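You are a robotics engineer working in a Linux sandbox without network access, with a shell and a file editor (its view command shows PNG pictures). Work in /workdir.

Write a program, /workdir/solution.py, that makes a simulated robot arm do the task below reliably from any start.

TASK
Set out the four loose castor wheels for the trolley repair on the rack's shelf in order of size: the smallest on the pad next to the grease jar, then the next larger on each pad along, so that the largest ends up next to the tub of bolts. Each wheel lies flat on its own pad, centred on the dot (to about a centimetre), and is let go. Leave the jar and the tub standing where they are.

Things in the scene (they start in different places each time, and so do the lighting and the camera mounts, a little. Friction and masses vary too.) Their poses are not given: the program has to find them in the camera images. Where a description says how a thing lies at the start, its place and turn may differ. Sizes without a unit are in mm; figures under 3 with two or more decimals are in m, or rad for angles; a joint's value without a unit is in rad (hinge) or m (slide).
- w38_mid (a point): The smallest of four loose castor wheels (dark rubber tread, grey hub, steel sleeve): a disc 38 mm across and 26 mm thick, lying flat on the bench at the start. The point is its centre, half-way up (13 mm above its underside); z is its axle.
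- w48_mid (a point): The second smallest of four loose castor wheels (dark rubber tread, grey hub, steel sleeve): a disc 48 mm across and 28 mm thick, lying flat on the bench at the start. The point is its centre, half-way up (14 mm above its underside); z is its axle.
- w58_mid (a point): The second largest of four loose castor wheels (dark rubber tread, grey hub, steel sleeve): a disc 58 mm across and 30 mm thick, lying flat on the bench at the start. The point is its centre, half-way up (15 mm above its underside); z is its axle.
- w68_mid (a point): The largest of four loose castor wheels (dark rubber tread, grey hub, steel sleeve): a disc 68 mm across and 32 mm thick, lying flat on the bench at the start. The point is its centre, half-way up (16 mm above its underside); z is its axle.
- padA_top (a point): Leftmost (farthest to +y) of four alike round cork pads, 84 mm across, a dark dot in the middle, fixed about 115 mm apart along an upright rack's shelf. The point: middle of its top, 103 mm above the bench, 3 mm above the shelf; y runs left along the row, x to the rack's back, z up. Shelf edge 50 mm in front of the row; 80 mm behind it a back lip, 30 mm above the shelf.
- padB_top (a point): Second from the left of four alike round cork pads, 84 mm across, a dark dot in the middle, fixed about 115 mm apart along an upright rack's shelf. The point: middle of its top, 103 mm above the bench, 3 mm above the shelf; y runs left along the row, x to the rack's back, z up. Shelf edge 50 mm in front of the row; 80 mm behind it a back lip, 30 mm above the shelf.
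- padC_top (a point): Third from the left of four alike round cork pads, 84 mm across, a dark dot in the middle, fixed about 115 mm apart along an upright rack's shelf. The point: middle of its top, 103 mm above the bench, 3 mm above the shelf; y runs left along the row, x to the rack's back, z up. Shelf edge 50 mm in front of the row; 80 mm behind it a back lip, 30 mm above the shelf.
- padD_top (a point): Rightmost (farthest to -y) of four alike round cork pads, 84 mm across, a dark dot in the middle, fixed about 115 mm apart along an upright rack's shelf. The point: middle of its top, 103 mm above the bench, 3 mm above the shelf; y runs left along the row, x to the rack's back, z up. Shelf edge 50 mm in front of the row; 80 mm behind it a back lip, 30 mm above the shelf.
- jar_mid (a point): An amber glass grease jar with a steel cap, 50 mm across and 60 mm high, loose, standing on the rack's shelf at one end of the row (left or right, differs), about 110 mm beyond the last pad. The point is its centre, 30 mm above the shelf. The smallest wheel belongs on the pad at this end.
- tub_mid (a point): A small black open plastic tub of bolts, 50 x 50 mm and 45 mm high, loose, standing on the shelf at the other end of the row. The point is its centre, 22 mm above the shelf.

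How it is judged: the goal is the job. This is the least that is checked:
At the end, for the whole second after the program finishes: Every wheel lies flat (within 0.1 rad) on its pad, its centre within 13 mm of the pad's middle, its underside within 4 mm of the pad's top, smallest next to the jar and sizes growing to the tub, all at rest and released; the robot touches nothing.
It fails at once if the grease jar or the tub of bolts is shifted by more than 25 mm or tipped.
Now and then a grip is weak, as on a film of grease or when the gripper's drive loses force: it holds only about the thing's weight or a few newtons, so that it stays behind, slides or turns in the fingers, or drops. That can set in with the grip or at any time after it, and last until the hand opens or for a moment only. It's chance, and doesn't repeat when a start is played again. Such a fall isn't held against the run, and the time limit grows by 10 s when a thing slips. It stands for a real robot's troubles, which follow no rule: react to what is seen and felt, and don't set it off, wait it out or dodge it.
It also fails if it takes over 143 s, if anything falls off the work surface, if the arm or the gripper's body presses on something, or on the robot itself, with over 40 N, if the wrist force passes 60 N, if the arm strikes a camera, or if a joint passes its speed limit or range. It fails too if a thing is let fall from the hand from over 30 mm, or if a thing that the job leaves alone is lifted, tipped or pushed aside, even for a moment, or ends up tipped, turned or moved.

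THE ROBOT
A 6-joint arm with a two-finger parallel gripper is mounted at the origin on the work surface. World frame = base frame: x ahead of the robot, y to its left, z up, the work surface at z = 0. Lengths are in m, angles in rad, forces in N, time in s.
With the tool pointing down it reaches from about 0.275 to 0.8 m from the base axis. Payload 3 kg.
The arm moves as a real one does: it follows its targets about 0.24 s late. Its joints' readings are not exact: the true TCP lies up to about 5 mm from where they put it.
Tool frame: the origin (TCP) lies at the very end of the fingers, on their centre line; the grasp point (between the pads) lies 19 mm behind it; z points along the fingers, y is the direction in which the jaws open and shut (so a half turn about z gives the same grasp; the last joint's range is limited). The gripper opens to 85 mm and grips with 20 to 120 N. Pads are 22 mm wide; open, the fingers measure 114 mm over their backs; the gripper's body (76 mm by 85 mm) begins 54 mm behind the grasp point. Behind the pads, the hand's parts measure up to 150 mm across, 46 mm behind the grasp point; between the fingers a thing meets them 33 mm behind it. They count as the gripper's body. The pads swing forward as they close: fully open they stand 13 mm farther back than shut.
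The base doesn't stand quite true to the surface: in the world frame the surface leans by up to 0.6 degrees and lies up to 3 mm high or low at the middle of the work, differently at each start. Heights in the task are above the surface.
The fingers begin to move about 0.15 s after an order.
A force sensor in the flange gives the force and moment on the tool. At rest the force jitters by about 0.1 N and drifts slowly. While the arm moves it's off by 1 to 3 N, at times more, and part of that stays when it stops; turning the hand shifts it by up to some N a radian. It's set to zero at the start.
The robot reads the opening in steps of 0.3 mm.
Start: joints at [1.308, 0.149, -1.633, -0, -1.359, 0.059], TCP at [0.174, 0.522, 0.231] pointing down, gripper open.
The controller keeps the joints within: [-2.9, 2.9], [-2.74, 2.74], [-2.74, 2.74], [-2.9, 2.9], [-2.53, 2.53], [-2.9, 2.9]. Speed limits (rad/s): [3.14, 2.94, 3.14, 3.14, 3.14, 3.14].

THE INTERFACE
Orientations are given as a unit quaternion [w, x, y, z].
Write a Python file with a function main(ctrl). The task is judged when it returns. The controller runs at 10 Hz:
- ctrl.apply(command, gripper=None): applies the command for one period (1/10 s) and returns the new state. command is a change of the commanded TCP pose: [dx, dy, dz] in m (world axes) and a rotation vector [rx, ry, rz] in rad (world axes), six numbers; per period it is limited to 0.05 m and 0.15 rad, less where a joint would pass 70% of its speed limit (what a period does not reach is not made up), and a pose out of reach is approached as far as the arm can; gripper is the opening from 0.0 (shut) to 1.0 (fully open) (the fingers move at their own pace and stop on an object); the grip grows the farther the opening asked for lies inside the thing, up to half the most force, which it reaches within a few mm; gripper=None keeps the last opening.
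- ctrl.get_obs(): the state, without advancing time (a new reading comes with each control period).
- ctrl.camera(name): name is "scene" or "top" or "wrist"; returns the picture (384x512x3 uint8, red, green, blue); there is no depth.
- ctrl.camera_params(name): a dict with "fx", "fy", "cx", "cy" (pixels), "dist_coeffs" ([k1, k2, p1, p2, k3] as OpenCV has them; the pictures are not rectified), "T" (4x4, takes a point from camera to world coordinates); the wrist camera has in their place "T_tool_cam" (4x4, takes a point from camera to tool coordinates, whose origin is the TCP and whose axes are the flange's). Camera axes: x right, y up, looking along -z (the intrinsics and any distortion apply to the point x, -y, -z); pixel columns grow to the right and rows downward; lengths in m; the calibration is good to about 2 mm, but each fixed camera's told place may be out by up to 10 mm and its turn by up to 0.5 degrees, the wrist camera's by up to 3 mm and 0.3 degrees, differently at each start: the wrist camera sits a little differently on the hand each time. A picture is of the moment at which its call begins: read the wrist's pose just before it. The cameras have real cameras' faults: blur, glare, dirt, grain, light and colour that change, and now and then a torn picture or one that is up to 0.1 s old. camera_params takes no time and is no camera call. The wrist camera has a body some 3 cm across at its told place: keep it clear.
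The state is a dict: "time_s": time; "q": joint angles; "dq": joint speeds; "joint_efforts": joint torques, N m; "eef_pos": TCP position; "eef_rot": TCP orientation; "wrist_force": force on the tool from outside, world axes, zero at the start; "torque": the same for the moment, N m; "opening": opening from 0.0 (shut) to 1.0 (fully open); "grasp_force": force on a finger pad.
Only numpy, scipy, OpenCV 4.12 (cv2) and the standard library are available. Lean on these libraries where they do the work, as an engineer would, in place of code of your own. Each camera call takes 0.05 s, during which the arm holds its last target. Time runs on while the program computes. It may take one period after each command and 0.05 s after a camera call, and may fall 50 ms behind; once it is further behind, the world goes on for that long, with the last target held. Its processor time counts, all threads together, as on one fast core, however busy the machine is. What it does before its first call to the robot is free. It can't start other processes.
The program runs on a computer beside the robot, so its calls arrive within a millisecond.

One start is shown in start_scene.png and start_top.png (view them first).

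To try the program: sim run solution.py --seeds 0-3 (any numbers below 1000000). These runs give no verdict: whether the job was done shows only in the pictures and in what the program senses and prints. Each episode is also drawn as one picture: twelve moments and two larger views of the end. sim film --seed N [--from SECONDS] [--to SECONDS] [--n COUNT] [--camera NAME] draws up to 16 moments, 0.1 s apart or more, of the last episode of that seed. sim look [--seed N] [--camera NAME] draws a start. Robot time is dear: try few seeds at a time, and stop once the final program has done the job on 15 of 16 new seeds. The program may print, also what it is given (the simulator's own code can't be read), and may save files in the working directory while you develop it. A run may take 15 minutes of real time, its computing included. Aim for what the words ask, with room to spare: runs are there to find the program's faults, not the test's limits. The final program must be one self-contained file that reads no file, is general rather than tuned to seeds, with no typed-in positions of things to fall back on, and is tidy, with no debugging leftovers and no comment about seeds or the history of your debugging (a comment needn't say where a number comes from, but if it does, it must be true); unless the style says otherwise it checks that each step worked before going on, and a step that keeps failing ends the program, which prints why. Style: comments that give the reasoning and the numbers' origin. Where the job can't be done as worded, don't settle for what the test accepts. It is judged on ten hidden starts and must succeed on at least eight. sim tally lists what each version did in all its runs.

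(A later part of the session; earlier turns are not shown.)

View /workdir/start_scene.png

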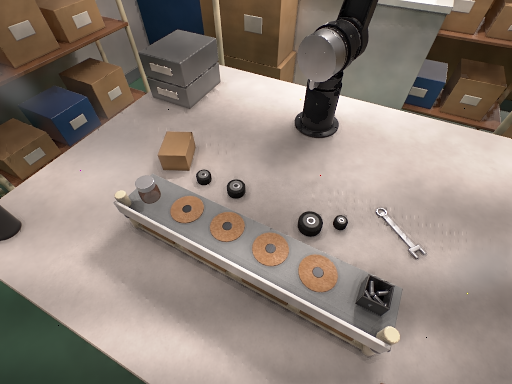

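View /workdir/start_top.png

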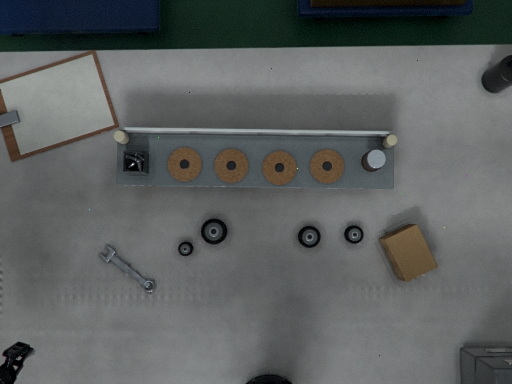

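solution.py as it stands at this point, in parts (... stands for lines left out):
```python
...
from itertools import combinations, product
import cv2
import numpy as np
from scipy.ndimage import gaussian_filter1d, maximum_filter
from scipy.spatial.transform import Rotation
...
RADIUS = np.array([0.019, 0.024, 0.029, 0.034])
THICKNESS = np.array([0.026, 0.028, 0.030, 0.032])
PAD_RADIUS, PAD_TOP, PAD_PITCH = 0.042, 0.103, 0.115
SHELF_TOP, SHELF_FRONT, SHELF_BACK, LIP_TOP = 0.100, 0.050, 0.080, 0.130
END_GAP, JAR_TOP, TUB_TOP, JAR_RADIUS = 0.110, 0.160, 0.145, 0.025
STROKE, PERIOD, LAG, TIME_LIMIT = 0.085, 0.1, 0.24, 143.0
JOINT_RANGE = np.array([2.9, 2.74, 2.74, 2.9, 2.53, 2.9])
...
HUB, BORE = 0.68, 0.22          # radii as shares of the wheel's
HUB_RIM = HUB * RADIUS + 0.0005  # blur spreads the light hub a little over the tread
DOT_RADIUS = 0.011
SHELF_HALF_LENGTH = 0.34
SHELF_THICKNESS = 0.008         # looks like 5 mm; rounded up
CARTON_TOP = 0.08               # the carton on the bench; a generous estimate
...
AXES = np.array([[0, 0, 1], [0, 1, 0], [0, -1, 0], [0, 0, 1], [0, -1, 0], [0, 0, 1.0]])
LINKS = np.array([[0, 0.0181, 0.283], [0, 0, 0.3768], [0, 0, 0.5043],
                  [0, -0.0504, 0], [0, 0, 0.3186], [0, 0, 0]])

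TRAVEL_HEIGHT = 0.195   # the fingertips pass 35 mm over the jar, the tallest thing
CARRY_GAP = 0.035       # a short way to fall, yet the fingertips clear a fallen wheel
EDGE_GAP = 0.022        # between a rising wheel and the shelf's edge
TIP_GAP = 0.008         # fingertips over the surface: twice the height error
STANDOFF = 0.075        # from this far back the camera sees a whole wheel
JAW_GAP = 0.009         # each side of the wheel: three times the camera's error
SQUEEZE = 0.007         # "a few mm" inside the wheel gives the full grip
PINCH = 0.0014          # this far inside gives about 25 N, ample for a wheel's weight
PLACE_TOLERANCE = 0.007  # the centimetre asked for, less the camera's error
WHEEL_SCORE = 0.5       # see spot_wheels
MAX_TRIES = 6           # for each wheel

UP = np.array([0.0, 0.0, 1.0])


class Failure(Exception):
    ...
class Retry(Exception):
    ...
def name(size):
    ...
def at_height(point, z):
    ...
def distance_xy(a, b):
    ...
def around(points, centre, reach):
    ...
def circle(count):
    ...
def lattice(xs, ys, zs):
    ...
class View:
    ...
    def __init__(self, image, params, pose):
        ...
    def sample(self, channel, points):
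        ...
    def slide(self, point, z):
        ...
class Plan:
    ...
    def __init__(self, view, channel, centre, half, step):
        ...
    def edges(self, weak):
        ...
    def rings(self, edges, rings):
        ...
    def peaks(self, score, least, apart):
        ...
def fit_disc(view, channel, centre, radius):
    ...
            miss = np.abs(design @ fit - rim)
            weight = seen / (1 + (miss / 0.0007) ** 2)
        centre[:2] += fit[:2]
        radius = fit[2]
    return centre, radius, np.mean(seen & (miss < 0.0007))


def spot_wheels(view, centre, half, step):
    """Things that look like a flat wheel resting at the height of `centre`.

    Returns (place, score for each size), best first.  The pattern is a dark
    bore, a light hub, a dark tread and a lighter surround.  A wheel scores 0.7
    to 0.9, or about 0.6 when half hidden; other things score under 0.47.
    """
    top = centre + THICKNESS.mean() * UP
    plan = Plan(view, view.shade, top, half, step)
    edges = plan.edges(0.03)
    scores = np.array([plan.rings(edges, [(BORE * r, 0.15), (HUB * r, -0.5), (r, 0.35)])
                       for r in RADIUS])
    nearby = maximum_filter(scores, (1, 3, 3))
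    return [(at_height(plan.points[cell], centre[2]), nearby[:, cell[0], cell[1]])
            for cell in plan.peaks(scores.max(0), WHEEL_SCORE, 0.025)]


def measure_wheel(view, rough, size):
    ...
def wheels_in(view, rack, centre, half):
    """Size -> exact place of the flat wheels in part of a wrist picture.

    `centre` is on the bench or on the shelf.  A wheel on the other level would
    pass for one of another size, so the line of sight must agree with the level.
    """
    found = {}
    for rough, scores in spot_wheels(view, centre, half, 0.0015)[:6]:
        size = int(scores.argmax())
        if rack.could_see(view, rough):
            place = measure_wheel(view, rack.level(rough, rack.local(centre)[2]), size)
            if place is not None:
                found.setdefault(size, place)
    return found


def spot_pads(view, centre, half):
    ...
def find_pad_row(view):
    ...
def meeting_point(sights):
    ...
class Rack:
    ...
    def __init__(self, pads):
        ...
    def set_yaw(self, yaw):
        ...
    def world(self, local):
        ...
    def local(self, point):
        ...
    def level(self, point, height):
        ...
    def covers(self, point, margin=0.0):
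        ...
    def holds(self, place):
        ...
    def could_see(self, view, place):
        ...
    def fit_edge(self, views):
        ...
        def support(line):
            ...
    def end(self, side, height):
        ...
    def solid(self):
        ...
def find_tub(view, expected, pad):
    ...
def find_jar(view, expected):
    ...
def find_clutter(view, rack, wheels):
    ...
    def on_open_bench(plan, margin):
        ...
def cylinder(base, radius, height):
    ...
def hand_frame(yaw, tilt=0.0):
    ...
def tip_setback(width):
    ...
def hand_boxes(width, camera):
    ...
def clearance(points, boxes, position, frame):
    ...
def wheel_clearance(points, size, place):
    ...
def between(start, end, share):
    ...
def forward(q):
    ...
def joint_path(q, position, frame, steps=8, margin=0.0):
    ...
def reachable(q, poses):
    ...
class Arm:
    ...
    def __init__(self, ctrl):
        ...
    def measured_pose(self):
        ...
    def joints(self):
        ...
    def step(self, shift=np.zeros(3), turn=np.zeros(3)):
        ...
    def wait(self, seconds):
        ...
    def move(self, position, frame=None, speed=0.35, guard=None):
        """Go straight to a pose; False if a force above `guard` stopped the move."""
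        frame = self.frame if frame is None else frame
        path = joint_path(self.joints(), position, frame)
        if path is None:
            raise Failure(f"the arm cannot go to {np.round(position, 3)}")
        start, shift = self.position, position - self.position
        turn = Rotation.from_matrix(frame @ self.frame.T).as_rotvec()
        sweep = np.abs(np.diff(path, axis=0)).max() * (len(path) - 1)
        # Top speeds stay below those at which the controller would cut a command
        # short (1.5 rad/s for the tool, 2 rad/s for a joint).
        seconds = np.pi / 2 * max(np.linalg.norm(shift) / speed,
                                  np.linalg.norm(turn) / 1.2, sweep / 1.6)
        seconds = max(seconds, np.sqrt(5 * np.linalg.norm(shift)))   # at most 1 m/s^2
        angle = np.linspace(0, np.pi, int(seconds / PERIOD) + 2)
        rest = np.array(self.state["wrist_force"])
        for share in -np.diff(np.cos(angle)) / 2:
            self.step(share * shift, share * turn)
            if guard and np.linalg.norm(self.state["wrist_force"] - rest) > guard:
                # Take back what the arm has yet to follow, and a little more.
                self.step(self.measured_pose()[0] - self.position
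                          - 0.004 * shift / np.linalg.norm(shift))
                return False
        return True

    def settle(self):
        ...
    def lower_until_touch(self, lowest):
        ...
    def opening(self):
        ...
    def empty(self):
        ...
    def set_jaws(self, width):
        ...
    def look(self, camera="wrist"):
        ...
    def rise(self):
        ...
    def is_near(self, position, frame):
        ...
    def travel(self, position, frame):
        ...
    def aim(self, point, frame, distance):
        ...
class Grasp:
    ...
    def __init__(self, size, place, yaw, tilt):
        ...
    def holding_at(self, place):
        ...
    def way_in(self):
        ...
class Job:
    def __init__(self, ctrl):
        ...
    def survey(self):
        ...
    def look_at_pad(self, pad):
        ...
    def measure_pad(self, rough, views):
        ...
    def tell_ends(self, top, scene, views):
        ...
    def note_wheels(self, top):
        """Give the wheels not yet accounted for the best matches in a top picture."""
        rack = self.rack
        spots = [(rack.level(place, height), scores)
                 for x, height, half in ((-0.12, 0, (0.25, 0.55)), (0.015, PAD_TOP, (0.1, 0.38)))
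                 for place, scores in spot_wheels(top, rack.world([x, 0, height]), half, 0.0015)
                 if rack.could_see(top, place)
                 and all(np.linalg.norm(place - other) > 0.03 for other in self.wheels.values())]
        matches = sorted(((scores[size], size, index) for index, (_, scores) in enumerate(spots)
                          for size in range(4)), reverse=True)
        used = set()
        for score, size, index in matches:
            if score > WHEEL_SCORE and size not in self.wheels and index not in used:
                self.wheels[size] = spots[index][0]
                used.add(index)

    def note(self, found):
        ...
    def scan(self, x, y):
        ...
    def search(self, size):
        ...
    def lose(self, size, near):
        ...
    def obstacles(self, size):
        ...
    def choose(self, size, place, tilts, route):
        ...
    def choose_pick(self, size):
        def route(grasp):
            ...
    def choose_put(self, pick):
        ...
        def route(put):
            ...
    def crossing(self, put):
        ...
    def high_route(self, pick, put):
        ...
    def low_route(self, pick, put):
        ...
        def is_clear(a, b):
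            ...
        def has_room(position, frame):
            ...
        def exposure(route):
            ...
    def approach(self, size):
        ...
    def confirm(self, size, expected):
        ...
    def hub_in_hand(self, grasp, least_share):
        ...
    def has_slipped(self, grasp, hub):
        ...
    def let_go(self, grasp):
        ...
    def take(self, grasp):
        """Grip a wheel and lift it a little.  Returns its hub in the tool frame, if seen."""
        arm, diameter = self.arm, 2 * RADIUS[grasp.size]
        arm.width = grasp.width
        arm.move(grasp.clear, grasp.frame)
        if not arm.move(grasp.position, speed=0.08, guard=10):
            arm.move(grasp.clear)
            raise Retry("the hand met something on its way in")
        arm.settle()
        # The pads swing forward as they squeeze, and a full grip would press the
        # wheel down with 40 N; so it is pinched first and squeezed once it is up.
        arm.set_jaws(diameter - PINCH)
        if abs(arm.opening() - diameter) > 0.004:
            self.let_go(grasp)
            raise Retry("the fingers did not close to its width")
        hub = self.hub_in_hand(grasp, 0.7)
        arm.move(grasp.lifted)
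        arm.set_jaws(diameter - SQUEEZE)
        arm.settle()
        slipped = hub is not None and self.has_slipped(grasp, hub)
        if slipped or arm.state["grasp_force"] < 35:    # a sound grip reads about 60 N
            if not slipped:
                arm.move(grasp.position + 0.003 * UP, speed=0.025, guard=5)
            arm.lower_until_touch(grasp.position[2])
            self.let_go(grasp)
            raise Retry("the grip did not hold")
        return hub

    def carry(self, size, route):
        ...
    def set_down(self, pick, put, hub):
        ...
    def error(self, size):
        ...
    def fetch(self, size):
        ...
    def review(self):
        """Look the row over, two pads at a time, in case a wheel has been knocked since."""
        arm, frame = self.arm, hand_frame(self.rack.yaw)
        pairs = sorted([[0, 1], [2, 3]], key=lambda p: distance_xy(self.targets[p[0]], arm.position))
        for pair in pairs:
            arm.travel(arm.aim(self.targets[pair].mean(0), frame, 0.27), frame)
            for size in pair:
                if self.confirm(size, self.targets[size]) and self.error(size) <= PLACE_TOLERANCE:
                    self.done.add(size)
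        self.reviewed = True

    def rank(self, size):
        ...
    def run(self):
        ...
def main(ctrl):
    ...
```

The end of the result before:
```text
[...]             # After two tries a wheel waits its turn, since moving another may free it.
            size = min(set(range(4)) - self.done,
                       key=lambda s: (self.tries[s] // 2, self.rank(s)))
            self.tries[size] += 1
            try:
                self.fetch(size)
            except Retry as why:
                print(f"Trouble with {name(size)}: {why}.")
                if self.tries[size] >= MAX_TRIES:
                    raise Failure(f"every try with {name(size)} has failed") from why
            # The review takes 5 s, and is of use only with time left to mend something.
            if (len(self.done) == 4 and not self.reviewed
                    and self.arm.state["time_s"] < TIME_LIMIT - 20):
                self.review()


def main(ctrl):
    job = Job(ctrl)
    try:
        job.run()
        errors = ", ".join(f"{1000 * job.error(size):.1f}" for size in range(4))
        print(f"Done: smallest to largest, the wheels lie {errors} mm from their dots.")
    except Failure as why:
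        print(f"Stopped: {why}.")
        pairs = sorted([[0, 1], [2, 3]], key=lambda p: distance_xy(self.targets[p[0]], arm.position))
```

```bash
cd /workdir; python3 - <<'E'
exec(open('ed.py').read())
rep("or about 0.6 when half hidden; other things score under 0.47.","or about 0.6 when half hidden; other things score up to about 0.5.")
rep("WHEEL_SCORE = 0.5       #","WHEEL_SCORE = 0.52      #")
rep('''        pairs = sorted([[0, 1], [2, 3]], key=lambda p: distance_xy(self.targets[p[0]], arm.position))
        for pair in pairs:
''','''        for pair in sorted([[0, 1], [2, 3]],
                           key=lambda pair: distance_xy(self.targets[pair[0]], arm.position)):
''')
between("        spots = [(rack.level(place, height), scores)","        matches = sorted",'''        spots = []
        # Nothing hides a wheel on the shelf, so a clearer match is asked for there.
        for x, height, half, least in ((-0.12, 0, (0.25, 0.55), WHEEL_SCORE),
                                       (0.015, PAD_TOP, (0.1, 0.38), 0.65)):
            for place, scores in spot_wheels(top, rack.world([x, 0, height]), half):
                known = any(np.linalg.norm(place - other) < 0.03 for other in self.wheels.values())
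                if scores.max() > least and rack.could_see(top, place) and not known:
                    spots.append((rack.level(place, height), scores))
''')
rep("def spot_wheels(view, centre, half, step):","def spot_wheels(view, centre, half):")
rep("Plan(view, view.shade, top, half, step)","Plan(view, view.shade, top, half, 0.0015)")
rep("spot_wheels(view, centre, half, 0.0015)[:6]","spot_wheels(view, centre, half)[:6]")
rep('''"""Go straight to a pose; False if a force above `guard` stopped the move."""''','''"""Go straight to a pose; False if the move was cut short.

        A guarded move stops at a force above `guard`, or if the load falls out.
        """''')
rep('''        rest = np.array(self.state["wrist_force"])
''','''        rest, loaded = np.array(self.state["wrist_force"]), self.state["grasp_force"] > 2
''')
rep('''            if guard and np.linalg.norm(self.state["wrist_force"] - rest) > guard:
''','''            force = np.linalg.norm(self.state["wrist_force"] - rest)
            if guard and (force > guard or (loaded and self.empty())):
''')
save()
E
sed -n 340,815p solution.py; grep -n print solution.py; awk 'length>100' solution.py
```

```text
            lattice([SHELF_BACK - 0.003], ys, [LIP_TOP]),
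            lattice(xs, ends, np.arange(0.01, SHELF_TOP, 0.02))]))


def find_tub(view, expected, pad):
    """Where the tub would be at this end, and how much the thing there looks like it.

    The tub is far darker than the cork pad beside it, and busy with bolts; the
    jar's cap is plain and, being bare steel, anything from grey to white.
    """
    plan = Plan(view, view.shade, expected, 0.044, 0.002)
    cork = np.nanmedian(view.sample(view.shade, pad + 0.027 * circle(24)[None]))
    image = np.nan_to_num(plan.image, nan=cork)
    # Opening wipes out the bright bolts; the blur is the tub's size, 25 cells.
    dark = cv2.blur(cv2.morphologyEx(image, cv2.MORPH_OPEN, np.ones((7, 7))), (25, 25))
    inner = dark[12:-12, 12:-12]
    row, column = np.add(np.unravel_index(inner.argmin(), inner.shape), 12)
    detail = np.abs(image - cv2.medianBlur(image, 5))
    busyness = detail[row - 8:row + 9, column - 8:column + 9].mean()
    return plan.points[row, column], cork - dark[row, column] + 5 * busyness


def find_jar(view, expected):
    """The middle of the jar's cap: the best circle, light or dark, near `expected`."""
    score = 0
    for channel, weak in ((view.shade, 0.03), (view.warmth, 0.006)):
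        plan = Plan(view, channel, expected, 0.06, 0.0015)
        score = score + np.abs(plan.rings(plan.edges(weak), [(JAR_RADIUS, 1)]))
    score[np.linalg.norm(plan.points - expected, axis=2) > 0.025] = 0
    return plan.points[np.unravel_index(score.argmax(), score.shape)]


def find_clutter(view, rack, wheels):
    """Points on the other things on the bench: (the brown carton, flat tools)."""
    centre, half, step = rack.world([-0.15, 0, 0.0]), (0.2, 0.5), 0.003
    colour = Plan(view, view.redness, centre + 0.04 * UP, half, step)
    shade = Plan(view, view.shade, centre, half, step)

    def on_open_bench(plan, margin):
        free = ~rack.covers(plan.points, 0.015)
        for size, place in wheels.items():
            apart = np.linalg.norm(plan.points[..., :2] - place[:2], axis=2)
            free &= apart > RADIUS[size] + margin
        return free

    redness = np.nan_to_num(cv2.GaussianBlur(colour.image, (5, 5), 1))
    brown = (redness > np.median(redness) + 0.1) & on_open_bench(colour, 0.005)
    brown = cv2.morphologyEx(brown.astype(np.uint8), cv2.MORPH_OPEN, np.ones((7, 7))) > 0
    outline = colour.points[::3, ::3][brown[::3, ::3]]
    carton = np.vstack([outline + (z - 0.04) * UP for z in np.linspace(0.02, CARTON_TOP, 4)])
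    # A tool is a thin streak against the bench; a wheel's shadow reaches about 20 mm.
    grey = np.nan_to_num(shade.image, nan=np.nanmedian(shade.image))
    streak = np.abs(grey - cv2.blur(grey, (11, 11))) > 0.15
    tools = shade.points[streak & on_open_bench(shade, 0.02)] + 0.01 * UP
    return carton, tools


def cylinder(base, radius, height):
    """Points on the side and top of an upright cylinder."""
    ring = circle(24)
    side = [base + radius * ring + z * UP for z in np.linspace(0.01, height, 3)]
    return np.vstack(side + [base + 0.5 * radius * ring[::2] + height * UP])


# ---------------------------------------------------------------- arm and hand

def hand_frame(yaw, tilt=0.0):
    """Tool pointing down, camera towards `yaw`, wrist leaning back by `tilt`."""
    return Rotation.from_euler("ZYX", [yaw, -tilt, np.pi]).as_matrix()


def tip_setback(width):
    """How far the fingertips stand behind the TCP: 13 mm open, along the links' arc."""
    return 0.013 * (width / STROKE) ** 2.5


def hand_boxes(width, camera):
    """The hand as boxes in the tool frame, (centres, half sizes).

    Sizes are the task's; the links' depth and the wrist's girth are estimates.
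    """
    tip, inner = -tip_setback(width), width / 2
    boxes = [[(-0.011, 0.011), sorted(side * np.array([inner, inner + 0.0145])),
              (tip - 0.040, tip)] for side in (-1, 1)]
    links, knuckles = inner + 0.024, 0.064 + 0.011 * width / STROKE
    boxes += [[(-0.018, 0.018), (-links, links), (-0.065, -0.048)],
              [(-0.020, 0.020), (-knuckles, knuckles), (-0.115, -0.060)],
              [(-0.038, 0.038), (-0.043, 0.043), (-0.160, -0.073)],
              [(-0.050, 0.050), (-0.050, 0.050), (-0.320, -0.160)],
              [(c - 0.022, c + 0.022) for c in camera]]
    boxes = np.array(boxes)
    return boxes.mean(2), np.diff(boxes)[..., 0] / 2


def clearance(points, boxes, position, frame):
    """The least gap between obstacle points and the hand at a pose."""
    centres, halves = boxes
    beyond = np.abs(((points - position) @ frame)[:, None] - centres) - halves
    gap = np.linalg.norm(np.maximum(beyond, 0), axis=2) + np.minimum(beyond.max(2), 0)
    return gap.min(initial=np.inf)


def wheel_clearance(points, size, place):
    """The least gap between obstacle points and a flat wheel."""
    aside = np.linalg.norm(points[:, :2] - place[:2], axis=1) - RADIUS[size]
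    above = np.abs(points[:, 2] - place[2] - THICKNESS[size] / 2) - THICKNESS[size] / 2
    return np.maximum(aside, above).min(initial=np.inf)


def between(start, end, share):
    """The pose part of the way from one (position, frame) to another."""
    turn = Rotation.from_matrix(end[1] @ start[1].T).as_rotvec()
    return (start[0] + share * (end[0] - start[0]),
            Rotation.from_rotvec(share * turn).as_matrix() @ start[1])


def forward(q):
    """TCP position, tool frame and Jacobian."""
    frame, position, pivots, axes = np.eye(3), np.zeros(3), [], []
    for axis, link, turn in zip(AXES, LINKS, Rotation.from_rotvec(AXES * q[:, None]).as_matrix()):
        pivots.append(position)
        axes.append(frame @ axis)
        frame = frame @ turn
        position = position + frame @ link
    jacobian = np.hstack([np.cross(axes, position - pivots), axes]).T
    return position, frame * [-1, -1, 1], jacobian


def joint_path(q, position, frame, steps=8, margin=0.0):
    """Joint angles along the straight way to a pose; None if the arm can't follow it."""
    start, path = forward(q)[:2], [q]
    for share in np.arange(1, steps + 1) / steps:
        goal, goal_frame = between(start, (position, frame), share)
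        for _ in range(8):
            now, now_frame, jacobian = forward(q)
            error = np.r_[goal - now, Rotation.from_matrix(goal_frame @ now_frame.T).as_rotvec()]
            if np.abs(error).max() < 5e-4:
                break
            q = q + np.linalg.solve(jacobian, error)
        # With the fifth joint near zero the wrist is singular and would whip round.
        if (np.abs(error).max() > 2e-3 or q[4] > -0.1 - margin
                or (np.abs(q) > JOINT_RANGE - 0.01 - margin).any()):
            return None
        path.append(q)
    return np.array(path)


def reachable(q, poses):
    """Whether the arm can pass through the poses with something to spare."""
    for position, frame in poses:
        path = joint_path(q, position, frame, steps=5, margin=0.05)
        if path is None:
            return False
        q = path[-1]
    return True


class Arm:
    """Smooth moves, the gripper and the cameras."""

    def __init__(self, ctrl):
        self.ctrl = ctrl
        self.state = ctrl.get_obs()
        self.position, self.frame = self.measured_pose()    # the commanded pose
        self.home = self.position, self.frame
        self.width = STROKE
        self.last_held_at = None
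        self.camera = np.array(ctrl.camera_params("wrist")["T_tool_cam"])

    def measured_pose(self):
        frame = Rotation.from_quat(self.state["eef_rot"], scalar_first=True).as_matrix()
        return np.array(self.state["eef_pos"]), frame

    def joints(self):
        """Joint angles at the commanded pose, which the readings trail."""
        q = np.array(self.state["q"])
        path = joint_path(q, self.position, self.frame, 1)
        return q if path is None else path[-1]

    def step(self, shift=np.zeros(3), turn=np.zeros(3)):
        self.state = self.ctrl.apply(np.r_[shift, turn], self.width / STROKE)
        self.position = self.position + shift
        self.frame = Rotation.from_rotvec(turn).as_matrix() @ self.frame
        if not self.empty():
            self.last_held_at = np.array(self.state["eef_pos"])

    def wait(self, seconds):
        for _ in range(round(seconds / PERIOD)):
            self.step()

    def move(self, position, frame=None, speed=0.35, guard=None):
        """Go straight to a pose; False if the move was cut short.

        A guarded move stops at a force above `guard`, or if the load falls out.
        """
        frame = self.frame if frame is None else frame
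        path = joint_path(self.joints(), position, frame)
        if path is None:
            raise Failure(f"the arm cannot go to {np.round(position, 3)}")
        start, shift = self.position, position - self.position
        turn = Rotation.from_matrix(frame @ self.frame.T).as_rotvec()
        sweep = np.abs(np.diff(path, axis=0)).max() * (len(path) - 1)
        # Top speeds stay below those at which the controller would cut a command
        # short (1.5 rad/s for the tool, 2 rad/s for a joint).
        seconds = np.pi / 2 * max(np.linalg.norm(shift) / speed,
                                  np.linalg.norm(turn) / 1.2, sweep / 1.6)
        seconds = max(seconds, np.sqrt(5 * np.linalg.norm(shift)))   # at most 1 m/s^2
        angle = np.linspace(0, np.pi, int(seconds / PERIOD) + 2)
        rest, loaded = np.array(self.state["wrist_force"]), self.state["grasp_force"] > 2
        for share in -np.diff(np.cos(angle)) / 2:
            self.step(share * shift, share * turn)
            force = np.linalg.norm(self.state["wrist_force"] - rest)
            if guard and (force > guard or (loaded and self.empty())):
                # Take back what the arm has yet to follow, and a little more.
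                self.step(self.measured_pose()[0] - self.position
                          - 0.004 * shift / np.linalg.norm(shift))
                return False
        return True

    def settle(self):
        """Wait until the arm stands still, and make up any part of a move it lost."""
        for _ in range(2):
            for _ in range(12):
                before = self.measured_pose()[0]
                self.step()
                if np.linalg.norm(self.measured_pose()[0] - before) < 0.0003:
                    break
            goal, (position, frame) = (self.position, self.frame), self.measured_pose()
            if np.linalg.norm(position - goal[0]) < 0.004:     # friction leaves up to 2.5 mm
                return
            self.position, self.frame = position, frame
            self.move(*goal, speed=0.05)

    def lower_until_touch(self, lowest):
        """Creep down until the load is carried from below, or to the height `lowest`.

        Against the bench the force rises by some 40 N per mm, hence the crawl.
        """
        speed = 0.004
        recent = [self.state["wrist_force"][2]]
        while self.position[2] > lowest and not self.empty():
            self.step(-speed * PERIOD * UP)
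            if self.state["wrist_force"][2] - np.median(recent[-8:]) > 2.5:
                self.step(speed * LAG * UP)     # take back what the arm has yet to follow
                return
            recent.append(self.state["wrist_force"][2])

    def opening(self):
        return self.state["opening"] * STROKE

    def empty(self):
        """Whether the fingers have closed as far as they were told, on nothing."""
        return self.state["grasp_force"] < 2 and self.opening() < self.width + 0.001

    def set_jaws(self, width):
        self.width = min(width, STROKE)
        self.wait(0.3)      # the fingers start 0.15 s late
        for _ in range(10):
            before = self.opening()
            self.step()
            if abs(self.opening() - before) < 0.0005:
                break

    def look(self, camera="wrist"):
        """The median of a few pictures, which is rid of torn ones and of some grain."""
        self.state = self.ctrl.get_obs()
        params = self.ctrl.camera_params(camera)
        if camera == "wrist":
            pose = np.eye(4)
            pose[:3, 3], pose[:3, :3] = self.measured_pose()
            pose = pose @ self.camera
        else:
            pose = np.array(params["T"])
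        a, b, c = (self.ctrl.camera(camera) for _ in range(3))
        return View(np.maximum(np.minimum(a, b), np.minimum(np.maximum(a, b), c)), params, pose)

    def rise(self):
        if self.position[2] < TRAVEL_HEIGHT - 0.005:
            self.move(at_height(self.position, TRAVEL_HEIGHT))

    def is_near(self, position, frame):
        return (distance_xy(position, self.position) < 0.012
                and np.allclose(frame, self.frame, atol=0.2))

    def travel(self, position, frame):
        """Take the empty hand to a pose, over the top of everything unless it is near."""
        if not self.is_near(position, frame):
            self.rise()
            self.move(at_height(position, max(position[2], TRAVEL_HEIGHT)), frame)
        if not np.allclose(position, self.position):
            self.move(position, frame)
        self.settle()

    def aim(self, point, frame, distance):
        """The TCP position at which the wrist camera looks straight at a point."""
        return point - frame @ (self.camera[:3, 3] - distance * self.camera[:3, 2])


# ---------------------------------------------------------------- the job

class Grasp:
    """A way of holding a flat wheel by its tread, and the way in to it."""

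    def __init__(self, size, place, yaw, tilt):
        self.size, self.place, self.yaw, self.tilt = size, place, yaw, tilt
        self.frame = hand_frame(yaw, tilt)
        self.width = min(2 * (RADIUS[size] + JAW_GAP), STROKE)
        fingers = self.frame[:, 2]
        # The fingers' centre line runs through the wheel's middle and ends where
        # the lower corner of a pad (22 mm wide) is TIP_GAP above the surface.
        tip_height = TIP_GAP + 0.011 * np.sin(tilt)
        middle = THICKNESS[size] / 2
        reach = (middle - tip_height) / np.cos(tilt) + tip_setback(2 * RADIUS[size])
        self.position = place + middle * UP + reach * fingers
        # Back off along the fingers just far enough to be out from under the
        # shelf, then straight up: farther back, the elbow reaches its limit.
        self.clear = self.position - 0.06 * fingers
        self.standoff = self.clear + (STANDOFF - 0.06) * UP
        self.lifted = self.position - 0.012 * fingers     # to try the grip
        self.raised = self.position - CARRY_GAP / np.cos(tilt) * fingers

    def holding_at(self, place):
        """The hand's pose when the wheel, so held, is at `place`."""
        return place + self.position - self.place, self.frame

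    def way_in(self):
        return [self.position, (self.position + self.clear) / 2, self.clear,
                self.clear + 0.035 * UP, self.clear + 0.07 * UP]


class Job:
    def __init__(self, ctrl):
        self.arm = Arm(ctrl)
        self.wheels = {}        # size -> where it was last seen
        self.lost = {}          # size -> where it went missing
        self.done = set()       # sizes seen lying well on their pads
        self.tries = [0] * 4
        self.reviewed = False   # the whole row, since a wheel was last handled

    # ------------------------------------------------------------ surveying

    def survey(self):
        for _ in range(3):
            top = self.arm.look("top")
            rough = find_pad_row(top)
            if rough is not None:
                break
        else:
            raise Failure("the top camera does not show a row of four pads")
        scene = self.arm.look("scene")
        self.rack = Rack(rough)
        views = [self.look_at_pad(pad) for pad in rough]
        self.rack = Rack(np.array([self.measure_pad(pad, views) for pad in rough]))
        self.rack.fit_edge(views)
        # The pads, seen by both cameras, show how far the top one is out.
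        self.top_error = np.mean([top.slide(old, new[2]) - new
                                  for old, new in zip(rough, self.rack.pads)], axis=0)
        top.eye = top.eye - self.top_error
        self.tell_ends(top, scene, views)
        self.note_wheels(top)
        self.carton, self.tools = find_clutter(top, self.rack, self.wheels)

    def look_at_pad(self, pad):
        frame = hand_frame(self.rack.yaw)
        # From 0.27 m the picture takes in the neighbours on both sides.
        self.arm.travel(self.arm.aim(pad, frame, 0.27), frame)
        return self.arm.look()

    def measure_pad(self, rough, views):
        """Triangulate a pad's centre from the wrist pictures that show it whole."""
        sights = []
        for view in views:
            if distance_xy(view.eye, rough) > 1.6 * PAD_PITCH:
                continue
            for spot, _ in spot_pads(view, rough, 0.07)[:1]:
                centre, radius, share = fit_disc(view, view.warmth, spot, PAD_RADIUS)
                if share > 0.5 and abs(radius / PAD_RADIUS - 1) < 0.06:
                    sights.append((view.eye, centre, radius))
        if not sights:
            raise Failure("the wrist camera cannot make out a pad")
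        if len(sights) == 1:    # its known size gives the distance, less exactly
            eye, centre, radius = sights[0]
            return eye + (centre - eye) * PAD_RADIUS / radius
        return meeting_point([sight[:2] for sight in sights])

    def tell_ends(self, top, scene, views):
        """Tell the jar from the tub, and from that give each wheel its pad."""
        rack = self.rack
        # Glare can fool one camera, so all three have a say.
        ends = [[find_tub(view, rack.end(side, TUB_TOP), rack.pads[-side])
                 for view in (top, scene, views[-side])] for side in (0, 1)]
        left, right = (np.mean([score for _, score in end]) for end in ends)
        if abs(left - right) < 0.15:
            raise Failure("the jar cannot be told from the tub")
        jar_side = int(right < left)
        self.targets = rack.pads[::-1] if jar_side else rack.pads
        jar = rack.level(find_jar(top, rack.end(jar_side, JAR_TOP)), SHELF_TOP)
        tub = rack.level(ends[1 - jar_side][0][0], SHELF_TOP)
        # A circle of 36 mm radius takes in the square tub however it is turned.
        self.fixtures = np.vstack([rack.solid(),
                                   cylinder(jar, JAR_RADIUS + 0.003, JAR_TOP - SHELF_TOP),
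                                   cylinder(tub, 0.036, TUB_TOP - SHELF_TOP)])

    def note_wheels(self, top):
        """Give the wheels not yet accounted for the best matches in a top picture."""
        rack = self.rack
        spots = []
        # Nothing hides a wheel on the shelf, so a clearer match is asked for there.
        for x, height, half, least in ((-0.12, 0, (0.25, 0.55), WHEEL_SCORE),
                                       (0.015, PAD_TOP, (0.1, 0.38), 0.65)):
            for place, scores in spot_wheels(top, rack.world([x, 0, height]), half):
                known = any(np.linalg.norm(place - other) < 0.03 for other in self.wheels.values())
                if scores.max() > least and rack.could_see(top, place) and not known:
                    spots.append((rack.level(place, height), scores))
        matches = sorted(((scores[size], size, index) for index, (_, scores) in enumerate(spots)
                          for size in range(4)), reverse=True)
        used = set()
        for score, size, index in matches:
            if score > WHEEL_SCORE and size not in self.wheels and index not in used:
                self.wheels[size] = spots[index][0]
                used.add(index)

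    def note(self, found):
        """Take in what the wrist camera measured; it overrules older sightings."""
        for size, place in found.items():
            for other in [s for s in self.wheels if s != size]:
                if np.linalg.norm(self.wheels[other] - place) < 0.025:
                    self.lose(other, place)
            self.wheels[size] = place

    def scan(self, x, y):
        """Look over the bench round (x, y) in the rack's frame, and the shelf behind."""
        arm, rack = self.arm, self.rack
        x = min(x, -0.09)
        # Near the rack the hand leans back, so that the camera sees under the shelf.
        frame = hand_frame(rack.yaw, 0.55 if x > -0.13 else 0.25)
        position = rack.world([x - 0.05, y - 0.02, TRAVEL_HEIGHT])
        if not reachable(arm.joints(), [(position, frame)]):
            return
        arm.travel(position, frame)
        view = arm.look()
        self.note(wheels_in(view, rack, rack.world([x, y, 0]), (0.15, 0.22)))
        self.note(wheels_in(view, rack, rack.world([0, y, PAD_TOP]), (0.09, 0.18)))

    def search(self, size):
        """Find a wheel that has dropped, or that the top camera could not see."""
        arm = self.arm
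        arm.set_jaws(2 * (RADIUS[size] + JAW_GAP))
        arm.rise()
        arm.width = STROKE
        if size in self.lost:
            self.scan(*self.rack.local(self.lost.pop(size))[:2])
            if size in self.wheels:
                return
            arm.travel(*arm.home)       # out of the top camera's way
            top = arm.look("top")
            top.eye = top.eye - self.top_error
            self.note_wheels(top)
        # Two rows of pictures cover the bench from the rack to the arm's inner reach.
        for x, y in ((-0.09, 0.2), (-0.09, 0), (-0.09, -0.2), (-0.2, -0.2), (-0.2, 0), (-0.2, 0.2)):
            if size in self.wheels:
                return
            self.scan(x, y)
        if size not in self.wheels:
            self.tries[size] += 1       # a search in vain is slow, so it counts twice
            raise Retry("it is nowhere to be seen lying flat")

    def lose(self, size, near):
        self.wheels.pop(size, None)
        self.done.discard(size)
        self.lost[size] = near

    # ------------------------------------------------------------ planning

    def obstacles(self, size):
        """Points on everything but this wheel."""
1104:                print(f"Trouble with {name(size)}: {why}.")
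1118:        print(f"Done: smallest to largest, the wheels lie {errors} mm from their dots.")
1120:        print(f"Stopped: {why}.")
```

```bash
cd /workdir; python3 - <<'E'
exec(open('ed.py').read())
rep("start, shift = self.position, position - self.position","shift = position - self.position")
rep("# fingertips over the surface: twice the height error","# fingertips over the surface, whose height is good to a few mm")
rep('''        arm.width = STROKE
        arm.travel(grasp.standoff, grasp.frame)
        expected''','''        arm.width = grasp.width
        arm.travel(grasp.standoff, grasp.frame)
        expected''')
rep("""        for x, y in ((-0.09, 0.2), (-0.09, 0), (-0.09, -0.2), (-0.2, -0.2), (-0.2, 0), (-0.2, 0.2)):""","""        for x, y in product((-0.09, -0.2), (0.2, 0.0, -0.2)):""")
save()
E
sim run solution.py --seeds 100-107
```

```text
seed 100: ran (81.89 s, 0.19 s of it while the program computed)
  peaks (forces smoothed over 0.04 s; joint_speed as a share of its limit): {'wrist_N': 17.69, 'joint_speed': 0.35}
  printed:
    Done: smallest to largest, the wheels lie 2.3, 0.8, 1.3, 1.1 mm from their dots.
seed 101: ran (86.06 s, 0.21 s of it while the program computed)
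  peaks (forces smoothed over 0.04 s; joint_speed as a share of its limit): {'wrist_N': 17.64, 'joint_speed': 0.35}
  printed:
    Trouble with the 38 mm wheel: the grip did not hold.
    Done: smallest to largest, the wheels lie 2.2, 1.8, 1.2, 1.9 mm from their dots.
seed 102: ran (86.63 s, 0.38 s of it while the program computed)
  peaks (forces smoothed over 0.04 s; joint_speed as a share of its limit): {'wrist_N': 19.28, 'joint_speed': 0.24}
  printed:
    Trouble with the 38 mm wheel: the grip did not hold.
    Done: smallest to largest, the wheels lie 0.7, 0.3, 1.0, 0.3 mm from their dots.
seed 103: ran (78.27 s, 0.17 s of it while the program computed)
  peaks (forces smoothed over 0.04 s; joint_speed as a share of its limit): {'wrist_N': 14.59, 'joint_speed': 0.35}
  printed:
    Done: smallest to largest, the wheels lie 1.7, 0.9, 1.3, 0.5 mm from their dots.
seed 104: ran (87.74 s, 0.19 s of it while the program computed)
  peaks (forces smoothed over 0.04 s; joint_speed as a share of its limit): {'wrist_N': 19.29, 'joint_speed': 0.3}
  printed:
    Trouble with the 38 mm wheel: the grip did not hold.
    Done: smallest to largest, the wheels lie 1.9, 2.5, 1.1, 2.9 mm from their dots.
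seed 105: ran (79.18 s, 0.17 s of it while the program computed)
  peaks (forces smoothed over 0.04 s; joint_speed as a share of its limit): {'wrist_N': 16.79, 'joint_speed': 0.28}
  printed:
    Done: smallest to largest, the wheels lie 0.9, 0.7, 0.6, 0.6 mm from their dots.
seed 106: ran (77.58 s, 0.28 s of it while the program computed)
  peaks (forces smoothed over 0.04 s; joint_speed as a share of its limit): {'wrist_N': 15.74, 'joint_speed': 0.4}
  printed:
    Done: smallest to largest, the wheels lie 0.4, 0.4, 1.3, 0.6 mm from their dots.
seed 107: ran (78.48 s, 0.18 s of it while the program computed)
  peaks (forces smoothed over 0.04 s; joint_speed as a share of its limit): {'wrist_N': 14.82, 'joint_speed': 0.33}
  printed:
    Done: smallest to largest, the wheels lie 1.4, 0.9, 0.3, 1.9 mm from their dots.
seed 100 drawn, picture: /workdir/pics/film_48_100.png
seed 101 drawn, picture: /workdir/pics/film_48_101.png
seed 102 drawn, picture: /workdir/pics/film_48_102.png
seed 103 drawn, picture: /workdir/pics/film_48_103.png
seed 104 drawn, picture: /workdir/pics/film_48_104.png
seed 105 drawn, picture: /workdir/pics/film_48_105.png
seed 106 drawn, picture: /workdir/pics/film_48_106.png
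seed 107 drawn, picture: /workdir/pics/film_48_107.png
8 run
```

```bash
cd /workdir; sim run solution.py --seeds 108-115 | grep -v drawn; python3 - <<'E'
import cv2,glob,numpy as np
ims=[]
for s in range(100,116):
    im=cv2.imread(glob.glob(f'pics/film_*_{s}.png')[0]);a=im[450:675,900:1200];b=im[675:,600:][90:330,60:540]
    t=np.hstack([cv2.resize(im[675:,:600],(320,240)),b]);cv2.putText(t,str(s),(330,230),0,.8,(0,255,255),2);ims.append(t)
cv2.imwrite('d/end.png',np.vstack([np.hstack(ims[i:i+2]) for i in range(0,16,2)]))
E
sim tally | tail -8
```

View /workdir/d/end.png

```text
seed 108: ran (77.05 s, 0.25 s of it while the program computed)
  peaks (forces smoothed over 0.04 s; joint_speed as a share of its limit): {'wrist_N': 18.41, 'joint_speed': 0.4}
  printed:
    Done: smallest to largest, the wheels lie 1.6, 1.7, 1.2, 1.5 mm from their dots.
seed 109: ran (76.73 s, 0.23 s of it while the program computed)
  peaks (forces smoothed over 0.04 s; joint_speed as a share of its limit): {'wrist_N': 18.59, 'joint_speed': 0.39}
  printed:
    Done: smallest to largest, the wheels lie 0.4, 0.9, 0.2, 1.7 mm from their dots.
seed 110: ran (79.12 s, 0.22 s of it while the program computed)
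  peaks (forces smoothed over 0.04 s; joint_speed as a share of its limit): {'wrist_N': 15.53, 'joint_speed': 0.37}
  printed:
    Done: smallest to largest, the wheels lie 1.5, 1.6, 0.6, 1.7 mm from their dots.
seed 111: ran (81.2 s, 0.5 s of it while the program computed)
  peaks (forces smoothed over 0.04 s; joint_speed as a share of its limit): {'wrist_N': 15.33, 'joint_speed': 0.3}
  printed:
    Done: smallest to largest, the wheels lie 1.5, 1.5, 0.7, 0.5 mm from their dots.
seed 112: ran (84.43 s, 0.18 s of it while the program computed)
  peaks (forces smoothed over 0.04 s; joint_speed as a share of its limit): {'wrist_N': 15.6, 'joint_speed': 0.36}
  printed:
    Trouble with the 58 mm wheel: the grip did not hold.
    Done: smallest to largest, the wheels lie 0.9, 1.1, 0.6, 1.7 mm from their dots.
seed 113: ran (78.67 s, 0.17 s of it while the program computed)
  peaks (forces smoothed over 0.04 s; joint_speed as a share of its limit): {'wrist_N': 17.28, 'joint_speed': 0.36}
  printed:
    Done: smallest to largest, the wheels lie 1.0, 0.9, 1.4, 1.0 mm from their dots.
seed 114: ran (83.78 s, 0.18 s of it while the program computed)
  peaks (forces smoothed over 0.04 s; joint_speed as a share of its limit): {'wrist_N': 20.18, 'joint_speed': 0.26}
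  printed:
    Done: smallest to largest, the wheels lie 0.8, 1.5, 0.6, 2.0 mm from their dots.
seed 115: ran (87.43 s, 0.18 s of it while the program computed)
  peaks (forces smoothed over 0.04 s; joint_speed as a share of its limit): {'wrist_N': 19.1, 'joint_speed': 0.31}
  printed:
    Trouble with the 38 mm wheel: the grip did not hold.
    Done: smallest to largest, the wheels lie 2.3, 1.2, 2.1, 1.7 mm from their dots.
8 run
version 4, probe2.py: 1 runs, on seeds 3; peak wrist force 1 N, highest fall 0 mm, largest shift of a thing to be left alone 0 mm
version 5, dev.py: 2 runs, on seeds 2-3; peak wrist force 42 N, highest fall 0 mm, largest shift of a thing to be left alone 0 mm
version 6, dev.py: 4 runs, on seeds 4-7; peak wrist force 45 N, highest fall 0 mm, largest shift of a thing to be left alone 0 mm
version 7, dev.py: 6 runs, on seeds 0-1,8-11; peak wrist force 20 N, highest fall 0 mm, largest shift of a thing to be left alone 0 mm
version 8, dev.py: 2 runs, on seeds 12-13; peak wrist force 21 N, highest fall 110 mm, largest shift of a thing to be left alone 0 mm
version 9, dev.py: 2 runs, on seeds 12-13; peak wrist force 67 N, highest fall 94 mm, largest shift of a thing to be left alone 0 mm
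version 10, dev.py: 2 runs, on seeds 12-13; peak wrist force 20 N, highest fall 36 mm, largest shift of a thing to be left alone 0 mm
version 11, solution.py as it stands: 16 runs, on seeds 100-115; peak wrist force 20 N, highest fall 0 mm, largest shift of a thing to be left alone 0 mm
```

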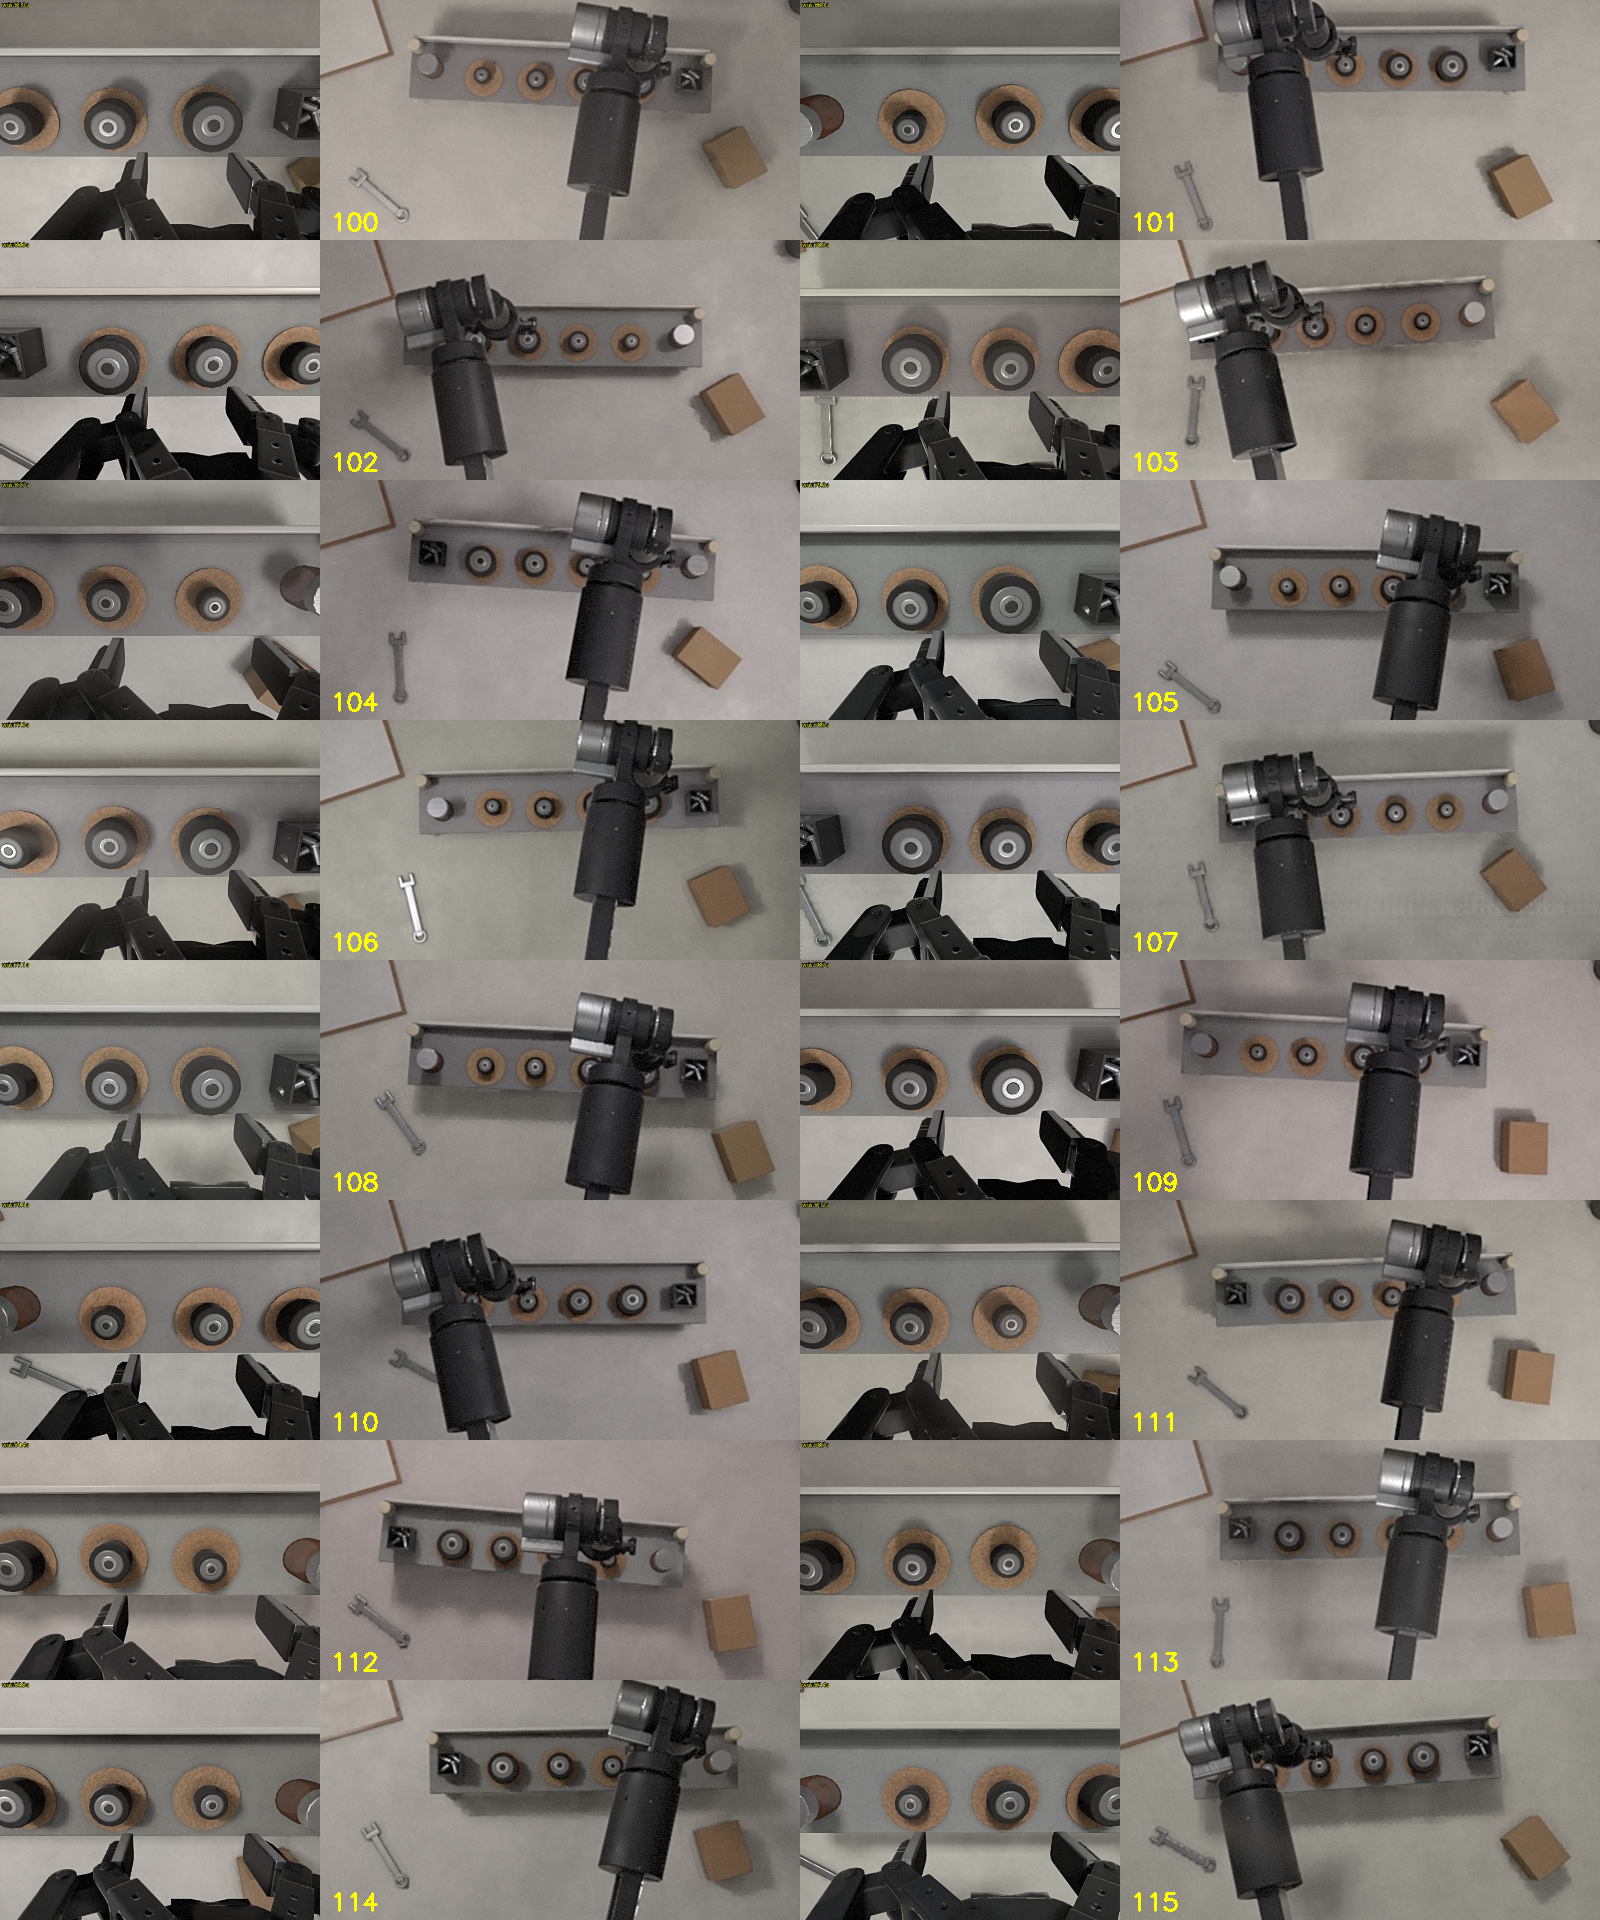

